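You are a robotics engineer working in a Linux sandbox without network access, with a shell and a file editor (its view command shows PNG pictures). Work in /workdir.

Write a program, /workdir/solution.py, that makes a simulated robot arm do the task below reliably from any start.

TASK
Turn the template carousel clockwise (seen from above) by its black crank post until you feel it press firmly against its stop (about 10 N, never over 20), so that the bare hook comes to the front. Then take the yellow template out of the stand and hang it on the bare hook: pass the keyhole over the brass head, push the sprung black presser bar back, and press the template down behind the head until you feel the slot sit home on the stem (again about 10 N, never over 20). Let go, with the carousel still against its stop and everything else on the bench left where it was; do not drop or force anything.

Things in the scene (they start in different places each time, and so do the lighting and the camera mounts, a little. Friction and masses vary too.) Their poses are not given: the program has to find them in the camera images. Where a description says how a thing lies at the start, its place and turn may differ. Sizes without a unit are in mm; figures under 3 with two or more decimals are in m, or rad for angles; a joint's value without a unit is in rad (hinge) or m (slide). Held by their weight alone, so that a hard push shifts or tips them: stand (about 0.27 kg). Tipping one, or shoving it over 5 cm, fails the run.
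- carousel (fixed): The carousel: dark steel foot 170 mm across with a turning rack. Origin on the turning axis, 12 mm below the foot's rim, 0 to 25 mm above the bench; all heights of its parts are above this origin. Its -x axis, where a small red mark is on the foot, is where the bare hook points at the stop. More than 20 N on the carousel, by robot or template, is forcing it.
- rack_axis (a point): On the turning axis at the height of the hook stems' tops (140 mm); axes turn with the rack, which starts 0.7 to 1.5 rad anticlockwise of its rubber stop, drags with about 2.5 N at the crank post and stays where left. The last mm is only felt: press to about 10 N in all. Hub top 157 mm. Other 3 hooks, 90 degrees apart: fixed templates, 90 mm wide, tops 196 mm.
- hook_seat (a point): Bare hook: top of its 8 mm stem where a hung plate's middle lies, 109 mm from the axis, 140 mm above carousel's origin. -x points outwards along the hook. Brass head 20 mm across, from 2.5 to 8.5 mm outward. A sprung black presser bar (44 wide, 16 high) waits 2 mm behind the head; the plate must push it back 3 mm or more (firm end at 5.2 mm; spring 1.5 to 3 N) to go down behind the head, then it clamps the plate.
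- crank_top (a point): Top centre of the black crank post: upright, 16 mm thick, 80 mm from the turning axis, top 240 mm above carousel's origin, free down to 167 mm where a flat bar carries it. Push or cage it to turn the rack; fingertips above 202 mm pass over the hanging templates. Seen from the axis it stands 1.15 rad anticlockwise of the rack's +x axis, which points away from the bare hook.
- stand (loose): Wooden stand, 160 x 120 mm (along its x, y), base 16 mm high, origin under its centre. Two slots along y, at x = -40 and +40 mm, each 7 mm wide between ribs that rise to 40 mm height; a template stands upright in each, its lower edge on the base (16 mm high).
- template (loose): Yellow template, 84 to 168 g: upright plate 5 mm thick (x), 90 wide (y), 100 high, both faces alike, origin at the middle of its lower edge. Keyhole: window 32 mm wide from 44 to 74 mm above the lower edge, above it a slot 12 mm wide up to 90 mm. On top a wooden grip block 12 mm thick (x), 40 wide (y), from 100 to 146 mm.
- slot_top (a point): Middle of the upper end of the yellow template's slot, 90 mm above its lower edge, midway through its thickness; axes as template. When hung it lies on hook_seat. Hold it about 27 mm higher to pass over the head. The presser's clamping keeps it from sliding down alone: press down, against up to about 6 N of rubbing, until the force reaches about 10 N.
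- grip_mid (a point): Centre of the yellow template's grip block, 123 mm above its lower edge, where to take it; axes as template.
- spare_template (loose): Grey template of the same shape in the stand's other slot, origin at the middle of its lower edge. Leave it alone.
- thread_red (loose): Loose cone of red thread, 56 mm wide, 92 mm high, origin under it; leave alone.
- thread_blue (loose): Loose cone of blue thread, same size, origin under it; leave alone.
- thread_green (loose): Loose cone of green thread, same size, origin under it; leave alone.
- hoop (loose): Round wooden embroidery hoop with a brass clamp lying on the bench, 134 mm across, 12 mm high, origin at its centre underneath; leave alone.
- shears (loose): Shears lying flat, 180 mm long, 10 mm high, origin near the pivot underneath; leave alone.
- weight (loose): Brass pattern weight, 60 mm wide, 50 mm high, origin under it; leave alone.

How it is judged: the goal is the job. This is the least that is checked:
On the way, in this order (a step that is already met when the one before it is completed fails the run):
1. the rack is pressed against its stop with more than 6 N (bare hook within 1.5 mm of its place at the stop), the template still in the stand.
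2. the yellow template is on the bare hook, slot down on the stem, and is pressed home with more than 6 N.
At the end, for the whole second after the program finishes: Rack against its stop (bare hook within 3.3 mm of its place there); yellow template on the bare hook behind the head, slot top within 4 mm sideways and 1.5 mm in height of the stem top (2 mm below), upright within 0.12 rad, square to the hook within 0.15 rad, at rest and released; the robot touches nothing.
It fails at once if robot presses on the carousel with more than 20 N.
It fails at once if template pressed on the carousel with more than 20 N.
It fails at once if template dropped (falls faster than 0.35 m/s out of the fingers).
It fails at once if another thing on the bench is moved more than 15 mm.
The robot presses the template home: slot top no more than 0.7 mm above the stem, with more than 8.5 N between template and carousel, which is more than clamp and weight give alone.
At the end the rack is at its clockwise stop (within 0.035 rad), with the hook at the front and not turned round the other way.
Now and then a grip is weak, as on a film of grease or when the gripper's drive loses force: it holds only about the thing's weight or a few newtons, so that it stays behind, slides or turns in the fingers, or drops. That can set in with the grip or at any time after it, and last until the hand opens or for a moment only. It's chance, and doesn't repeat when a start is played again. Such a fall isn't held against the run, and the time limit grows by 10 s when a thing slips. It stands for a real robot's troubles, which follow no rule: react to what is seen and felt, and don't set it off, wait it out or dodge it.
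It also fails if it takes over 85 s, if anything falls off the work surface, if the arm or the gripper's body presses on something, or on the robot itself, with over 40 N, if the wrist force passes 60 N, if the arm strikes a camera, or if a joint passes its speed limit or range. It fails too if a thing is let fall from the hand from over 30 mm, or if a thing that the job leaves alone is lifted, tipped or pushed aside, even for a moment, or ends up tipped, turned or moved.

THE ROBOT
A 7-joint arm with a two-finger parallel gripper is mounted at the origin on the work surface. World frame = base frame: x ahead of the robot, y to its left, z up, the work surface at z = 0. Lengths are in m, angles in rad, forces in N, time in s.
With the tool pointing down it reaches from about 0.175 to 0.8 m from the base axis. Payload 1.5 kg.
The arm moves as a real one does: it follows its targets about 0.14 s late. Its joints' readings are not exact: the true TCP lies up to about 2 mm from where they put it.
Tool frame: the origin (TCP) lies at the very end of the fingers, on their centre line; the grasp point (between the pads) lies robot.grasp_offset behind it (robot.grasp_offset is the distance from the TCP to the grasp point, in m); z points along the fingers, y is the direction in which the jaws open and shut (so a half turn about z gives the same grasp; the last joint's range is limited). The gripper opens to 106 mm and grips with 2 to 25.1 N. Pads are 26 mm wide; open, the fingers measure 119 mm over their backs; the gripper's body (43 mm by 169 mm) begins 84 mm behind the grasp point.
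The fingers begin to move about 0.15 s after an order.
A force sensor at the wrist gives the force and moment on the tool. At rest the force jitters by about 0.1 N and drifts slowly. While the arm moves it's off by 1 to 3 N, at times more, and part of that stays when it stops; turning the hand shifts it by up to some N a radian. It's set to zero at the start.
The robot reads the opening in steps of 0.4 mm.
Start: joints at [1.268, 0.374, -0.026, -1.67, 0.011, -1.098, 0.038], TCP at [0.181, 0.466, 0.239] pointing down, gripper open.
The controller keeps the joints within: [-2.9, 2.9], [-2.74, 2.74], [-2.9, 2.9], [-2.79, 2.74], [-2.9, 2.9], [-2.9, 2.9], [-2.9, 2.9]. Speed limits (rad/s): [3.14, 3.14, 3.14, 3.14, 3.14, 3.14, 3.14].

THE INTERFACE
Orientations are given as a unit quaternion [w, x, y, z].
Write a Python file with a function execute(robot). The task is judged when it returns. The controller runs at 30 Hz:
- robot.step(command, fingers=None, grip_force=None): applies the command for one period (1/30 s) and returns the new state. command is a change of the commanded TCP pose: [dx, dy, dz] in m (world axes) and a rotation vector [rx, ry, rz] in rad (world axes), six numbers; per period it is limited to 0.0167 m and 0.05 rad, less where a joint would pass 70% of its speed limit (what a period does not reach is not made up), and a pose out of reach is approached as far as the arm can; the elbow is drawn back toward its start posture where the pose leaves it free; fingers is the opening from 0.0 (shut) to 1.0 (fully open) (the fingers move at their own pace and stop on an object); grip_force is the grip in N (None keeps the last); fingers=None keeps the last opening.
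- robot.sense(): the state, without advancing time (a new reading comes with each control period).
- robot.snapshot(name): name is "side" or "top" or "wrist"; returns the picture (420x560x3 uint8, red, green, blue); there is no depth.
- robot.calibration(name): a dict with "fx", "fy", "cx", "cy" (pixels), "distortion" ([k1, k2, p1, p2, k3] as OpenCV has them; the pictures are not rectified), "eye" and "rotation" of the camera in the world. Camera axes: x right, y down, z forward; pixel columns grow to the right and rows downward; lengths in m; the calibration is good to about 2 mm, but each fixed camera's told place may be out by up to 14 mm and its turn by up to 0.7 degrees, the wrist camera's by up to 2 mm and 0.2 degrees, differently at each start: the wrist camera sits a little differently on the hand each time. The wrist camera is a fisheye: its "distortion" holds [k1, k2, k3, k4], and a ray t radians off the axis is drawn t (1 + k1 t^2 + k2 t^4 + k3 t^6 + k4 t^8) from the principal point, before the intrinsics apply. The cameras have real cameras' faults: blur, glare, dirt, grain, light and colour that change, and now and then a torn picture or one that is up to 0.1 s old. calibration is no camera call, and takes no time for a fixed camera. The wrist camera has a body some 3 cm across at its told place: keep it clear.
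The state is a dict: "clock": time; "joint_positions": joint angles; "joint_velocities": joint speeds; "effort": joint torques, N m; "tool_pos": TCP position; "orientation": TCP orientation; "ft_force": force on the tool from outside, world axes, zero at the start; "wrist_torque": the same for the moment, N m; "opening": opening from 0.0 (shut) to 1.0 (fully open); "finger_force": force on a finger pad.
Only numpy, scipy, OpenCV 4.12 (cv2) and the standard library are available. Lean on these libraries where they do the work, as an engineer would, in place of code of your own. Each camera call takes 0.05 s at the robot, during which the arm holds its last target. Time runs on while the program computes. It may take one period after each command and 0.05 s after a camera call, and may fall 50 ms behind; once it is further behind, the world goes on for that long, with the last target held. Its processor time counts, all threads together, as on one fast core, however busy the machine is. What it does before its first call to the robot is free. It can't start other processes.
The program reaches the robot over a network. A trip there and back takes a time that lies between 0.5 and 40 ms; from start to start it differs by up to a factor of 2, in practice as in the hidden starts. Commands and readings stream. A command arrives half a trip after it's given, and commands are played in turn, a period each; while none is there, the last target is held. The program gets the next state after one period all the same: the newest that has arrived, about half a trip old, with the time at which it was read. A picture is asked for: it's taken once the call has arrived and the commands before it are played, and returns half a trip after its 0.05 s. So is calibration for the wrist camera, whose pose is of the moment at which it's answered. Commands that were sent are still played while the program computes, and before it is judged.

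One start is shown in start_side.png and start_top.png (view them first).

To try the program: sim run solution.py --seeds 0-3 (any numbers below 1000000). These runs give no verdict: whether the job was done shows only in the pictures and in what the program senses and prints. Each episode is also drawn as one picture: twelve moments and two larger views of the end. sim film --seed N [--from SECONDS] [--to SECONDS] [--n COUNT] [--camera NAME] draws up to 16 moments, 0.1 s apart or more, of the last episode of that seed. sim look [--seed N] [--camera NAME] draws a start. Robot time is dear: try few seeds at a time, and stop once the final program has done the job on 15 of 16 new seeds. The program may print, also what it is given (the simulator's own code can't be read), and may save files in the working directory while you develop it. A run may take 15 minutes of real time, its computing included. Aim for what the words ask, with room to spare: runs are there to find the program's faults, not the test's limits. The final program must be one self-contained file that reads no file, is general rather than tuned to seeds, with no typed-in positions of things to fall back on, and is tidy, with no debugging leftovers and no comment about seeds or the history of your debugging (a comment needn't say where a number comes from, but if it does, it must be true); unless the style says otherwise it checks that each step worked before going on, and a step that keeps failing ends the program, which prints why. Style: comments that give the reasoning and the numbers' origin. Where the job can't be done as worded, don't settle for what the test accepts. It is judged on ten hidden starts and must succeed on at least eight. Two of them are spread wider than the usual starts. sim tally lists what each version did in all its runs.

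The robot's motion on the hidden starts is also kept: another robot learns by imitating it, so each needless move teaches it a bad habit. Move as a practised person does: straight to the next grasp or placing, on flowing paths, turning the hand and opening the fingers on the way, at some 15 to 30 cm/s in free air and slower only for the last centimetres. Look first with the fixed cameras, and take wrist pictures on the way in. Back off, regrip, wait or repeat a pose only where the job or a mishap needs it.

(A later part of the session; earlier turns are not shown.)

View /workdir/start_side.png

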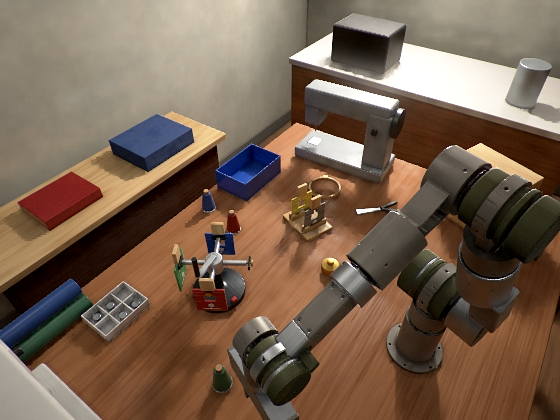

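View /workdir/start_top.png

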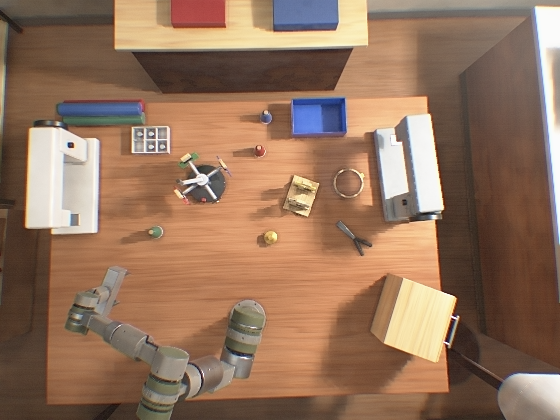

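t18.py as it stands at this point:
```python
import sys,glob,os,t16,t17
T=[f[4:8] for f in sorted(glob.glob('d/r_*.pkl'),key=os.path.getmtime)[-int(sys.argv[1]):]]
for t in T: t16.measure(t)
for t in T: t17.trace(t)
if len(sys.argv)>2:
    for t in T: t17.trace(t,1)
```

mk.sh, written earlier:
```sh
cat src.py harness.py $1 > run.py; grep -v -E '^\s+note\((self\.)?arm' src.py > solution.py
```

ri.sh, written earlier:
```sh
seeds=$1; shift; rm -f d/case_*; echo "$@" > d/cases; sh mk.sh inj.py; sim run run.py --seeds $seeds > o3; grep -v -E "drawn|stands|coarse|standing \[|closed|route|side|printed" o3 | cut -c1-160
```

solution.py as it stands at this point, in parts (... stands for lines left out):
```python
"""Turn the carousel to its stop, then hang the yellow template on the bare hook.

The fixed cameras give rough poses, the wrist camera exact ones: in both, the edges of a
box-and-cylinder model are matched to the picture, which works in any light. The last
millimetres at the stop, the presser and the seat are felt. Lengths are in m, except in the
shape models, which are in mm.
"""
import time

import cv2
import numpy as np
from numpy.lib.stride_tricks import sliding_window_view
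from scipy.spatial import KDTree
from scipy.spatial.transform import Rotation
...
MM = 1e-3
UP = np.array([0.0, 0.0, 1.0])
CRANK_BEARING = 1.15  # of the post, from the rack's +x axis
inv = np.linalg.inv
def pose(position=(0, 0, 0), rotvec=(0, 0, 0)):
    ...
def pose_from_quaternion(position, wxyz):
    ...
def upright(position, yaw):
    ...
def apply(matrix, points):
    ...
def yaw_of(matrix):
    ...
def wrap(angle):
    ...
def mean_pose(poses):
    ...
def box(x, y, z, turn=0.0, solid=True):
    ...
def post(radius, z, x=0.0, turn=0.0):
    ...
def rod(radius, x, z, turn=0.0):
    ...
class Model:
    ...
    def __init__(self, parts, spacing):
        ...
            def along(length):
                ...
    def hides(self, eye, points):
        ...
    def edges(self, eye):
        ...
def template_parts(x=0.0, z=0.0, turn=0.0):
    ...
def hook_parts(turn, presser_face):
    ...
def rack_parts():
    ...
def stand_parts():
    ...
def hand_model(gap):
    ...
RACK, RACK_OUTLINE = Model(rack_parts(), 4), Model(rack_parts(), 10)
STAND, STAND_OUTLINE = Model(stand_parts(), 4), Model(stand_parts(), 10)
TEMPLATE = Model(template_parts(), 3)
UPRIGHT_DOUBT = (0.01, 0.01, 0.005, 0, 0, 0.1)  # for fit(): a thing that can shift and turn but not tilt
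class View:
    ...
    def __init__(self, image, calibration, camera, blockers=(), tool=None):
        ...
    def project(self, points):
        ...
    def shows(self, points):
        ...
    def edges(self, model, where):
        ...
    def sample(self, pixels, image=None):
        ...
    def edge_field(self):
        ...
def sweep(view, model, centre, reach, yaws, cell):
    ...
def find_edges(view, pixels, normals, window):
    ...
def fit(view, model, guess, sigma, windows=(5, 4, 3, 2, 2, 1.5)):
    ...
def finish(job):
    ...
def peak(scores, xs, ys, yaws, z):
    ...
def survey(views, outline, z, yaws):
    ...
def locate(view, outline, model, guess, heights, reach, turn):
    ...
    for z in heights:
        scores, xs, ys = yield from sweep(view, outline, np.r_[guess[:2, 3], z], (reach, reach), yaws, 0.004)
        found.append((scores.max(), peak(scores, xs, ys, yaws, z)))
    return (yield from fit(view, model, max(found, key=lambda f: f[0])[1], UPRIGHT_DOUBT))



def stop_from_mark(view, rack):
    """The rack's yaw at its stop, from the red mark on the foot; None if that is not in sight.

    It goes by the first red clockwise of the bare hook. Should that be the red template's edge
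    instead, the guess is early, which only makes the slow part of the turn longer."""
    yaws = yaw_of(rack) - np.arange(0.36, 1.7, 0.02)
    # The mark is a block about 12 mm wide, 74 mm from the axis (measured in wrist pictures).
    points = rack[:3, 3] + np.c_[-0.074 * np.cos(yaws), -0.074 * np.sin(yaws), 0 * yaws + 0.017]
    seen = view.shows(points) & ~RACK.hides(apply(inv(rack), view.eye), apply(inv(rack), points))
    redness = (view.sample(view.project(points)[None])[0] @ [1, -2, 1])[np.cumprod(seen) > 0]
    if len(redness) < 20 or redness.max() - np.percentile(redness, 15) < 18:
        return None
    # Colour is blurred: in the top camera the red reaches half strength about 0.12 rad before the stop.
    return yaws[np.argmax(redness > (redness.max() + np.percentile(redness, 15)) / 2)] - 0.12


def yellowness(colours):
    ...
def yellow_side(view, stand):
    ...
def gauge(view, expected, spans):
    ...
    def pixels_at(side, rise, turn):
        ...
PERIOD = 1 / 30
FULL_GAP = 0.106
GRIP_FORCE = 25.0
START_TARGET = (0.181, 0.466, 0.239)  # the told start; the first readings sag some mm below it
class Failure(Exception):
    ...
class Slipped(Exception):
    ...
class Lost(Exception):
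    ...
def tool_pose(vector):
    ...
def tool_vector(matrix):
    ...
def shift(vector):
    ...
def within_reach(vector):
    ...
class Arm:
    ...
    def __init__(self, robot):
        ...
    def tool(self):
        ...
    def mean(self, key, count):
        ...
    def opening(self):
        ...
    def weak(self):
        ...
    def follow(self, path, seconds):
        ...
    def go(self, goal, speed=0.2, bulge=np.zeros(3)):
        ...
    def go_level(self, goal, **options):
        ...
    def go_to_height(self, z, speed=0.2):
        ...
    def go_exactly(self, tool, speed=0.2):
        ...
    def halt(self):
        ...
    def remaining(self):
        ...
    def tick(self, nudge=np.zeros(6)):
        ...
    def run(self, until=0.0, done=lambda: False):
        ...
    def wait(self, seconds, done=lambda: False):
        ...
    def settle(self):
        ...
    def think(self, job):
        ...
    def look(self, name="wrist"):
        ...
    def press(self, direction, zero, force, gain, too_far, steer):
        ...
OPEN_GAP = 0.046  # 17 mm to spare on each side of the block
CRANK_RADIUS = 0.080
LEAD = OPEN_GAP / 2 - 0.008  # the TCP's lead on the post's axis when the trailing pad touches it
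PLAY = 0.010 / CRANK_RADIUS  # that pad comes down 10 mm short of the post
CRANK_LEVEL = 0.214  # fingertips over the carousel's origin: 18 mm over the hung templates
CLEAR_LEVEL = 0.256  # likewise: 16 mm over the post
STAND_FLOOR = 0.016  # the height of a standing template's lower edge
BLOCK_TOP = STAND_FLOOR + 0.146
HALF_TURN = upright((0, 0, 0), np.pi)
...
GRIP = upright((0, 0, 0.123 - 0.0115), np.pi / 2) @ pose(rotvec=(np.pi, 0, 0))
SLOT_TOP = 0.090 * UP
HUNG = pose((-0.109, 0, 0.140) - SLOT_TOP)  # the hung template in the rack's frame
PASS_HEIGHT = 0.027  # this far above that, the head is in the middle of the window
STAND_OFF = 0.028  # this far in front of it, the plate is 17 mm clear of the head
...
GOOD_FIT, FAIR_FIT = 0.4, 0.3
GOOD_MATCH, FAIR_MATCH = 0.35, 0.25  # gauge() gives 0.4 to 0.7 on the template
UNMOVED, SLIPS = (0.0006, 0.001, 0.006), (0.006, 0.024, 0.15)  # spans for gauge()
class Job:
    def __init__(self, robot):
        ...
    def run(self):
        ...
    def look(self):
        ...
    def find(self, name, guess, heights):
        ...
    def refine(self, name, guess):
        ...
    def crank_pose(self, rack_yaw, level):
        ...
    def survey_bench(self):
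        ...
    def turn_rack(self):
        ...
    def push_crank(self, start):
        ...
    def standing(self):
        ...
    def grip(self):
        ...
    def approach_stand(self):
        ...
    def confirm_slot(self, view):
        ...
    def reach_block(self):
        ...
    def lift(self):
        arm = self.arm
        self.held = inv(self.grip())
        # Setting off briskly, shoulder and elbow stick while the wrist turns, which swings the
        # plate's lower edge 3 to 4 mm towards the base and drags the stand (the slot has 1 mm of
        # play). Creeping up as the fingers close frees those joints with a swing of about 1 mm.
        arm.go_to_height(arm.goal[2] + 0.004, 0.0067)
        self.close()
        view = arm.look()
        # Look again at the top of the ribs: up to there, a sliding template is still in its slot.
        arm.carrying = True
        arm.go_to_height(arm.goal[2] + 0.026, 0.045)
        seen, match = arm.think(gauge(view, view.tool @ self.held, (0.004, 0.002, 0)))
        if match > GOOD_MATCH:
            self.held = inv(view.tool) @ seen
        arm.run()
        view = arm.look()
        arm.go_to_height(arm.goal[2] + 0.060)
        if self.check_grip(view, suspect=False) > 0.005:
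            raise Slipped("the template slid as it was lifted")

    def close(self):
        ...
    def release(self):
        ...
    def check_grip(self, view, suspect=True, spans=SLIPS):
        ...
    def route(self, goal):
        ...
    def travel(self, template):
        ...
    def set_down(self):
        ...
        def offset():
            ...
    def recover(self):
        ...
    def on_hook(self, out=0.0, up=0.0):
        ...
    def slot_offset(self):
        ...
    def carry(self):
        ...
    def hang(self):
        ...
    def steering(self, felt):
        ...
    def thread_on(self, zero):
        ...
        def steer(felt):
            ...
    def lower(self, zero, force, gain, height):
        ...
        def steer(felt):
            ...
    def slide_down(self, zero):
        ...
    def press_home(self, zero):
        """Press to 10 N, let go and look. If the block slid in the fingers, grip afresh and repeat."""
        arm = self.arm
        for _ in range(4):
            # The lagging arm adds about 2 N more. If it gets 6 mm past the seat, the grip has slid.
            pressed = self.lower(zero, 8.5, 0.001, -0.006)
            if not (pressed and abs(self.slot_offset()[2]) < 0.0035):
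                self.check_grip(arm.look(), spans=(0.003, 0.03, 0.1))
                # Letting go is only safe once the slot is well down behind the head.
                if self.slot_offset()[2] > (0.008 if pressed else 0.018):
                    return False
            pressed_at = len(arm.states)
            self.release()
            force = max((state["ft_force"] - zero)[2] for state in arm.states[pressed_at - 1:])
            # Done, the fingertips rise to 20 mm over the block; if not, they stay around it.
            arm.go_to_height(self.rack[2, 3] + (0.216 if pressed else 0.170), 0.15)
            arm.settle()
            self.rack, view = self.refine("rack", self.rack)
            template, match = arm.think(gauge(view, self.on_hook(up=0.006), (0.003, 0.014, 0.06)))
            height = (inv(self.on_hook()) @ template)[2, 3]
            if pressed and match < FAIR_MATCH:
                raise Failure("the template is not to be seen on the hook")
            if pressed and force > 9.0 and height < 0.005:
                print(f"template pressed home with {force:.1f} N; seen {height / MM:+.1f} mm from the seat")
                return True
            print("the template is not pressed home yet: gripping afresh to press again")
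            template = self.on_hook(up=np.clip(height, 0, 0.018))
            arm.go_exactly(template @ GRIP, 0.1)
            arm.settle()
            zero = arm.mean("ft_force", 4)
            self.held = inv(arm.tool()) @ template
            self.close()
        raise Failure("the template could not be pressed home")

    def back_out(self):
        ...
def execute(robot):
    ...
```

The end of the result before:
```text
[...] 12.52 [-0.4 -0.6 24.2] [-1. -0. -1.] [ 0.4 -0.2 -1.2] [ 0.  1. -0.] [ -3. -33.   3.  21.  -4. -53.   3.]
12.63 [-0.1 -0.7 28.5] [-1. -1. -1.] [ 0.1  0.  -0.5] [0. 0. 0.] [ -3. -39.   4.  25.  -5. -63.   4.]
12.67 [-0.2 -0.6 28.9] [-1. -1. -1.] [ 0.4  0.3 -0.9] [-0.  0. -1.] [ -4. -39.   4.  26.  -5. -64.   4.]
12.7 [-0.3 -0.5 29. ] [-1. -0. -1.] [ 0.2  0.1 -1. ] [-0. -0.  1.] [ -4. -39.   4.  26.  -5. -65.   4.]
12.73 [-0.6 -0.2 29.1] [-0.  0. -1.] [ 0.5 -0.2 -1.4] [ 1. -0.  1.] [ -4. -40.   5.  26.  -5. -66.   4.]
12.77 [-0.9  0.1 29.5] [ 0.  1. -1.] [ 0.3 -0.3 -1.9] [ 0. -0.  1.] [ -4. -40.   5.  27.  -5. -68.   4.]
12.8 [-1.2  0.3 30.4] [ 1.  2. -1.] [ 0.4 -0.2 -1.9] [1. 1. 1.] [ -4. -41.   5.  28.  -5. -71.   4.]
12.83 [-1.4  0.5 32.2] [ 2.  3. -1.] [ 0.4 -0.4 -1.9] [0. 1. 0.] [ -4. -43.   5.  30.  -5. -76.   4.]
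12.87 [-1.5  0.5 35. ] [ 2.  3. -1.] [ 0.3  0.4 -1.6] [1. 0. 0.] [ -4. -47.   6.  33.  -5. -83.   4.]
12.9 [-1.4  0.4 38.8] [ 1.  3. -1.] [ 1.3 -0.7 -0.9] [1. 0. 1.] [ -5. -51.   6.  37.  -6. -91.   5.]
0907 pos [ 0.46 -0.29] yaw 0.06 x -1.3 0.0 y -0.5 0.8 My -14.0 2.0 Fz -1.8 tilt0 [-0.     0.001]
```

```bash
cd /workdir && sim tally | tail -5; python3 t18.py 3 | head -3
```

```text
version 9, solution.py: 16 runs, on seeds 100-115; peak wrist force 11 N, highest fall 0 mm, largest shift of a thing to be left alone 9 mm
version 10, e.py: 1 runs, on seeds 100; peak wrist force 1 N, highest fall 0 mm, largest shift of a thing to be left alone 0 mm
version 11, e.py: 1 runs, on seeds 100; peak wrist force 1 N, highest fall 0 mm, largest shift of a thing to be left alone 0 mm
version 12, run.py: 3 runs, on seeds 100-102; peak wrist force 11 N, highest fall 0 mm, largest shift of a thing to be left alone 0 mm
The program as it stands hasn't run.
7d0f [base -0.7 -0.8 +0.004 top -0.4 s0.64] [base +0.0 +0.0 +0.000 top -0.9 s0.58] [base -0.4 -0.7 -0.000 top -0.5 s0.64] [base -0.3 -0.5 +0.000 top -0.9 s0.60]
7cf2 [base -0.4 +0.8 -0.003 top +1.4 s0.51] [base -0.0 +0.0 -0.000 top +1.2 s0.61] [base -0.3 -1.1 -0.004 top +0.7 s0.63] [base -0.3 -0.6 -0.006 top +1.7 s0.57]
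0907 [base +0.0 -1.0 -0.007 top +0.1 s0.60] [base -0.0 +0.0 +0.000 top +0.4 s0.48] [base -0.5 -0.2 -0.008 top -1.0 s0.57] [base -0.3 -0.1 -0.009 top -1.1 s0.52]
```

```bash
cd /workdir && python3 - <<'E'
s=open('src.py').read()
def rep(a,b):
    global s
    assert a in s,a; s=s.replace(a,b)
rep('''        # play). Creeping up as the fingers close frees those joints with a swing of about 1 mm.
        arm.go_to_height(arm.goal[2] + 0.004, 0.0067)
''','''        # play). Creeping up for 0.6 s as the fingers close frees those joints with a swing of
        # about 1 mm, which a slight outward slant centres in the slot.
        start = arm.goal.copy()
        arm.go(start + shift(np.r_[0.0008 * start[:2] / np.hypot(*start[:2]), 0.004]), 0.0068)
''')
rep("arm.go_to_height(arm.goal[2] + 0.026, 0.045)","arm.go(start + shift(0.030 * UP), 0.045)")
rep("\n\n\n\ndef stop_from_mark","\n\n\ndef stop_from_mark")
rep('''The fixed cameras give rough poses, the wrist camera exact ones: in both, the edges of a
box-and-cylinder model are matched to the picture, which works in any light. The last
millimetres at the stop, the presser and the seat are felt. Lengths are in m, except in the
shape models, which are in mm.''','''The fixed cameras give rough poses, the wrist camera fine ones: in both, the edges of a
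box-and-cylinder model are matched to the picture, as edges change little with the light. The
last millimetres at the stop, the presser and the seat are felt. Lengths are in m, except in
the shape models, which are in mm.''')
rep("adds about 2 N more","adds 2 to 4 N more")
open('src.py','w').write(s)
E
sh mk.sh; cat ri.sh inj.py; cat d/cases; python3 -m pyflakes solution.py 2>&1 | head
```

```text
seeds=$1; shift; rm -f d/case_*; echo "$@" > d/cases; sh mk.sh inj.py; sim run run.py --seeds $seeds > o3; grep -v -E "drawn|stands|coarse|standing \[|closed|route|side|printed" o3 | cut -c1-160

# test only: one fault per episode, chosen by a counter file
import os
_k=0
while True:
    try: os.close(os.open(f'd/case_{_k}',os.O_CREAT|os.O_EXCL)); break
    except FileExistsError: _k+=1
CASE=open('d/cases').read().split()[_k]; print('CASE',CASE)
S=dict(on=False,used=False,n=0)
def INJECT(spy,f,g):
    if S['on'] and f>0: S['on']=False
    if S['on']:
        if CASE.startswith('drop'): return 0.3,g
        return f,2.0
    return f,g
def arm_at(name,delay=0):
    old=getattr(Job,name)
    def new(self,*a,**k):
        if not S['used']:
            S['used']=True
            tick=self.arm.tick
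            def t2(*b):
                S['n']+=1
                if S['n']==delay+1: S['on']=True; print('  inject',self.arm.states[-1]['clock'])
                return tick(*b)
            self.arm.tick=t2
        return old(self,*a,**k)
    setattr(Job,name,new)
kind,*p=CASE.split(':')
if kind in('weak','drop'): arm_at(p[0],int(p[1]))
if kind=='off':
    _t=Job.thread_on
    def t(self,z):
        if not S['used']: S['used']=True; self.held=self.held@pose((0,float(p[0])*MM,float(p[1])*MM)); S['h']=pose((0,-float(p[0])*MM,-float(p[1])*MM))
        return _t(self,z)
    Job.thread_on=t
if kind=='nomark': stop_from_mark=lambda *a:None
off:5.5:0 weak:lift:16 weak:press_home:12
```

```bash
cd /workdir && sh ri.sh 103-105 weak:lift:18 weak:carry:15 weak:press_home:12 | grep -E "^seed|peaks|CASE|inject|pressed|stopped|setting|left the|LOG|Trace|Error"; sim tally | tail -2; python3 t18.py 3 | tail -3
```

```text
seed 103: ran (27.4 s, 0.3 s of it while the program computed)
  peaks (forces smoothed over 0.04 s; joint_speed as a share of its limit): {'wrist_N': 11.17, 'joint_speed': 0.5}
    CASE weak:carry:15
    rack pressed against its stop with 10.1 N
      inject 12.6333
    the grip has weakened: setting the template down for a fresh grip
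    template pressed home with 11.7 N; seen +0.0 mm from the seat
    LOG ed8b weak [(11.28, 0.5), (12.67, 1.9), (12.7, 2.0)] [(15.61, 2.0)] 88
seed 104: ran (24.17 s, 0.3 s of it while the program computed)
  peaks (forces smoothed over 0.04 s; joint_speed as a share of its limit): {'wrist_N': 11.53, 'joint_speed': 0.35}
    CASE weak:press_home:12
    rack pressed against its stop with 9.6 N
      inject 18.7833
    the template is not pressed home yet: gripping afresh to press again
    template pressed home with 11.3 N; seen +0.0 mm from the seat
    LOG 63ba weak [(18.85, 2.0), (18.88, 2.0), (19.01, 2.0)] [(19.04, 2.0)] 4
seed 105: ran (25.77 s, 0.28 s of it while the program computed)
  peaks (forces smoothed over 0.04 s; joint_speed as a share of its limit): {'wrist_N': 11.06, 'joint_speed': 0.35}
    CASE weak:lift:18
    rack pressed against its stop with 9.8 N
      inject 12.1083
    the grip has weakened: setting the template down for a fresh grip
    template pressed home with 10.3 N; seen -0.6 mm from the seat
    LOG d025 weak [(11.79, 0.5), (12.14, 1.9), (12.18, 2.0)] [(13.18, 2.0)] 31
version 13, run.py: 3 runs, on seeds 103-105; peak wrist force 12 N, highest fall 0 mm, largest shift of a thing to be left alone 0 mm
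The program as it stands hasn't run.
63ba pos [ 0.53 -0.22] yaw 0.1 x -0.8 0.4 y -0.4 0.5 My -12.0 2.0 Fz -1.6 tilt0 [-0.  0.]
d025 pos [ 0.48 -0.33] yaw -0.28 x -1.0 1.2 y -0.6 0.5 My -3.0 15.0 Fz -2.1 tilt0 [-0.001  0.   ]
ed8b pos [ 0.46 -0.34] yaw -0.17 x -1.2 0.0 y -0.2 0.7 My -2.0 8.0 Fz -2.6 tilt0 [-0.  0.]
```

```bash
cd /workdir && sh mk.sh && grep -c "note(" solution.py; sim run solution.py --seeds 200-215 > o5; grep -v -E "printed|drawn" o5 | sed 's/peaks (forces.*limit)//' ; sim tally | tail -2; grep drawn o5 | head -2
```

```text
0
seed 200: ran (23.32 s, 0.3 s of it while the program computed)
  : {'wrist_N': 10.31, 'joint_speed': 0.4}
    rack pressed against its stop with 9.6 N
    template pressed home with 11.5 N; seen -0.1 mm from the seat
seed 201: ran (21.99 s, 0.28 s of it while the program computed)
  : {'wrist_N': 11.12, 'joint_speed': 0.43}
    rack pressed against its stop with 10.0 N
    template pressed home with 11.7 N; seen -1.0 mm from the seat
seed 202: ran (22.63 s, 0.28 s of it while the program computed)
  : {'wrist_N': 11.15, 'joint_speed': 0.4}
    rack pressed against its stop with 9.8 N
    template pressed home with 11.0 N; seen -0.1 mm from the seat
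seed 203: ran (25.42 s, 0.28 s of it while the program computed)
  : {'wrist_N': 10.68, 'joint_speed': 0.41}
    rack pressed against its stop with 9.6 N
    the grip has weakened: setting the template down for a fresh grip
    template pressed home with 11.0 N; seen -0.5 mm from the seat
seed 204: ran (21.26 s, 0.24 s of it while the program computed)
  : {'wrist_N': 10.77, 'joint_speed': 0.41}
    rack pressed against its stop with 9.7 N
    template pressed home with 11.4 N; seen +0.4 mm from the seat
seed 205: ran (25.0 s, 0.21 s of it while the program computed)
  : {'wrist_N': 10.62, 'joint_speed': 0.36}
    rack pressed against its stop with 9.8 N
    the grip has weakened: setting the template down for a fresh grip
    template pressed home with 11.1 N; seen -1.4 mm from the seat
seed 206: ran (22.66 s, 0.25 s of it while the program computed)
  : {'wrist_N': 10.59, 'joint_speed': 0.44}
    rack pressed against its stop with 9.7 N
    template pressed home with 11.0 N; seen -0.9 mm from the seat
seed 207: ran (23.69 s, 0.38 s of it while the program computed)
  : {'wrist_N': 10.94, 'joint_speed': 0.45}
    rack pressed against its stop with 9.8 N
    template pressed home with 10.5 N; seen +0.0 mm from the seat
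seed 208: ran (20.49 s, 0.26 s of it while the program computed)
  : {'wrist_N': 10.8, 'joint_speed': 0.45}
    rack pressed against its stop with 9.8 N
    template pressed home with 10.6 N; seen -1.0 mm from the seat
seed 209: ran (21.6 s, 0.24 s of it while the program computed)
  : {'wrist_N': 10.06, 'joint_speed': 0.31}
    rack pressed against its stop with 9.5 N
    template pressed home with 11.5 N; seen +1.8 mm from the seat
seed 210: ran (22.99 s, 0.37 s of it while the program computed)
  : {'wrist_N': 11.09, 'joint_speed': 0.34}
    rack pressed against its stop with 9.8 N
    template pressed home with 11.0 N; seen -1.0 mm from the seat
seed 211: ran (20.02 s, 0.21 s of it while the program computed)
  : {'wrist_N': 11.22, 'joint_speed': 0.4}
    rack pressed against its stop with 10.0 N
    template pressed home with 11.7 N; seen -0.6 mm from the seat
seed 212: ran (23.19 s, 0.28 s of it while the program computed)
  : {'wrist_N': 11.05, 'joint_speed': 0.39}
    rack pressed against its stop with 9.9 N
    the grip has weakened: setting the template down for a fresh grip
    template pressed home with 10.8 N; seen -1.1 mm from the seat
seed 213: ran (21.91 s, 0.24 s of it while the program computed)
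  : {'wrist_N': 11.29, 'joint_speed': 0.39}
    rack pressed against its stop with 9.8 N
    template pressed home with 11.8 N; seen -0.5 mm from the seat
seed 214: ran (23.74 s, 0.25 s of it while the program computed)
  : {'wrist_N': 11.0, 'joint_speed': 0.45}
    rack pressed against its stop with 9.7 N
    template pressed home with 11.4 N; seen -2.8 mm from the seat
seed 215: ran (21.37 s, 0.28 s of it while the program computed)
  : {'wrist_N': 10.76, 'joint_speed': 0.4}
    rack pressed against its stop with 9.8 N
    template pressed home with 11.3 N; seen -0.1 mm from the seat
16 run
version 13, run.py: 3 runs, on seeds 103-105; peak wrist force 12 N, highest fall 0 mm, largest shift of a thing to be left alone 0 mm
version 14, solution.py as it stands: 16 runs, on seeds 200-215; peak wrist force 11 N, highest fall 0 mm, largest shift of a thing to be left alone 1 mm
seed 200 drawn, picture: /workdir/pics/film_75_200.png
seed 201 drawn, picture: /workdir/pics/film_75_201.png
```

```bash
cd /workdir && python3 - <<'E'
import cv2,numpy as np
A=[];B=[]
for s in range(200,216):
    im=cv2.imread(f'pics/film_75_{s}.png')
    a=cv2.resize(im[815:1000,230:490],None,fx=1.7,fy=1.7,interpolation=cv2.INTER_CUBIC); b=cv2.resize(im[795:1020,740:1050],(442,320),interpolation=cv2.INTER_CUBIC)
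    for x in (a,b): cv2.putText(x,str(s),(4,22),0,.8,(0,255,0),2)
    A.append(a);B.append(b)
for L,f in((A,'d/v.png'),(B,'d/v1.png')): cv2.imwrite(f,np.vstack([np.hstack(L[i:i+4]) for i in range(0,16,4)]))
E
```

View /workdir/d/v.png

View /workdir/d/v1.png

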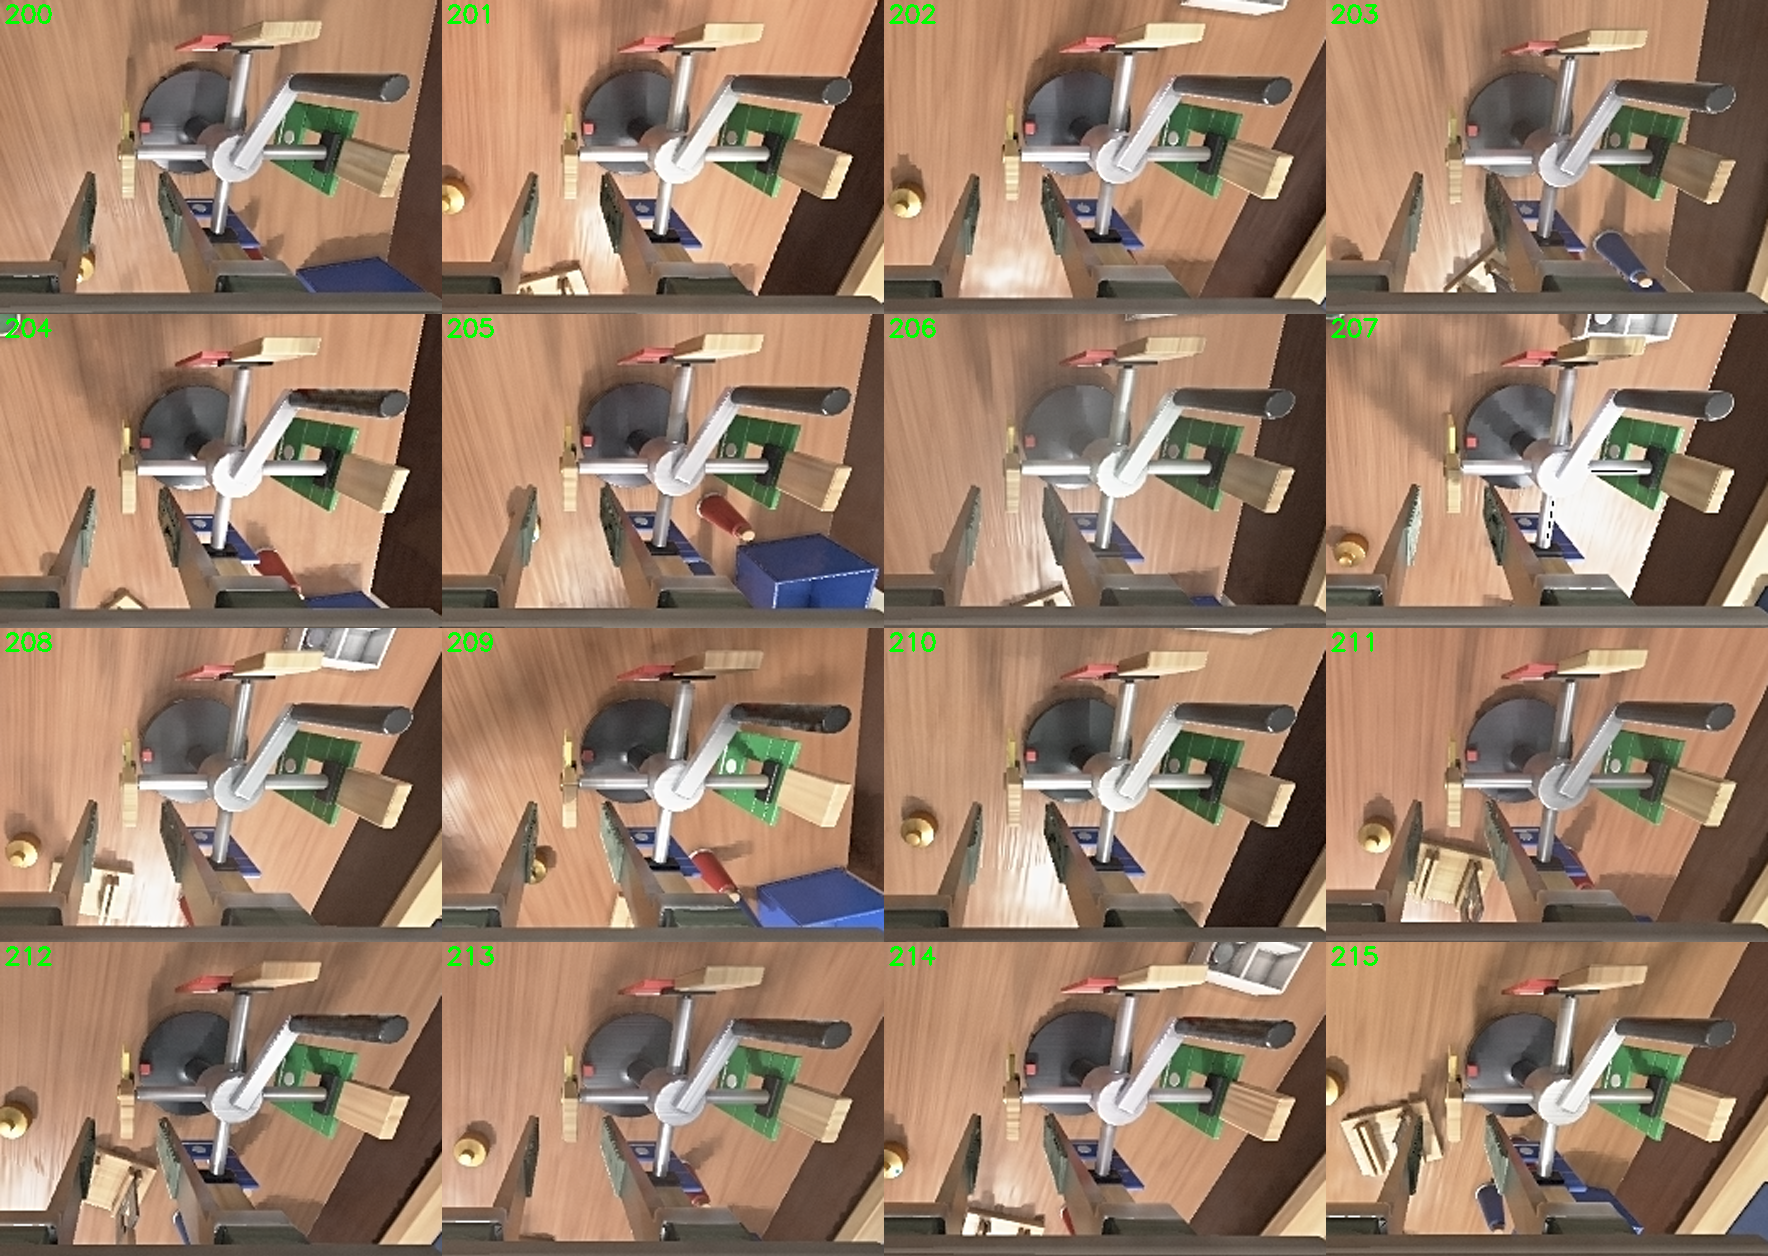

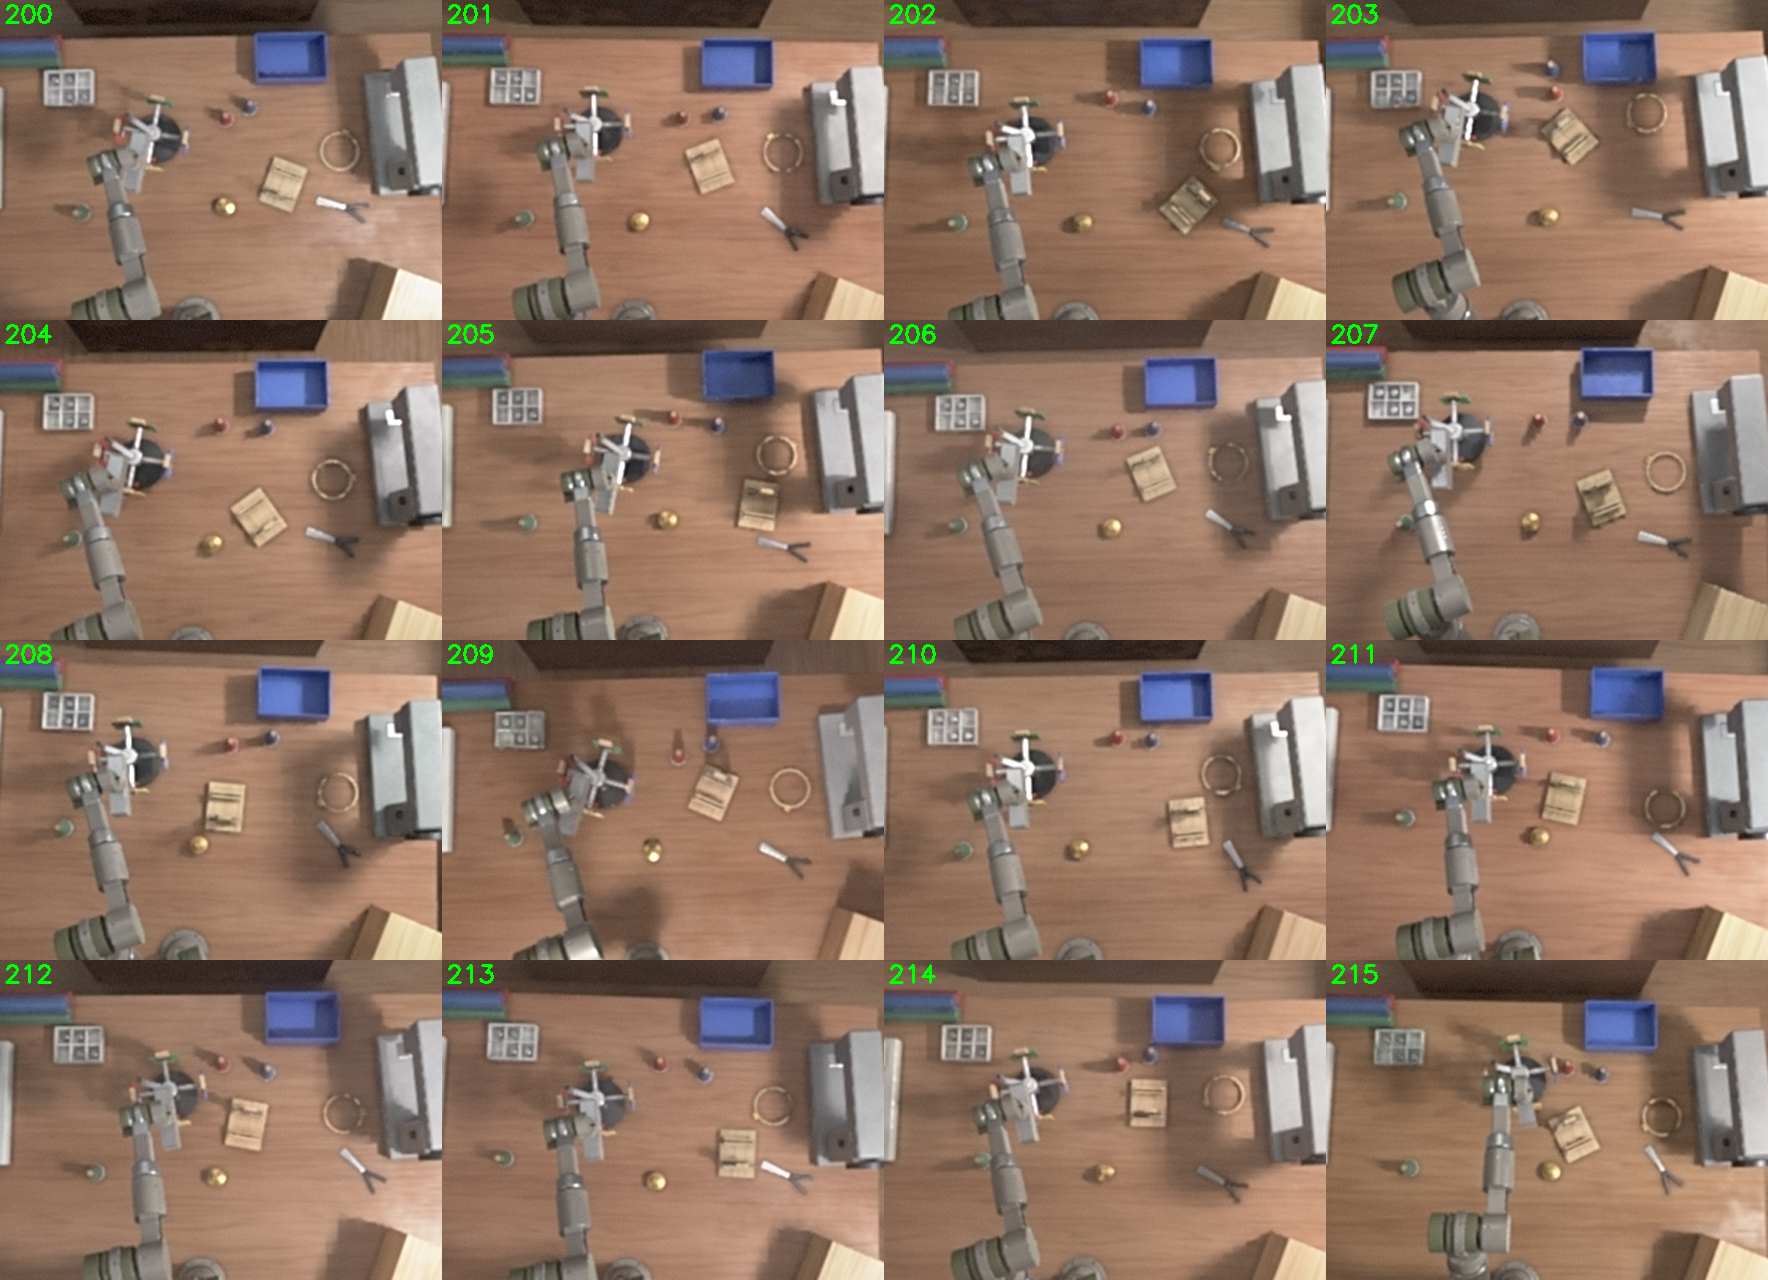

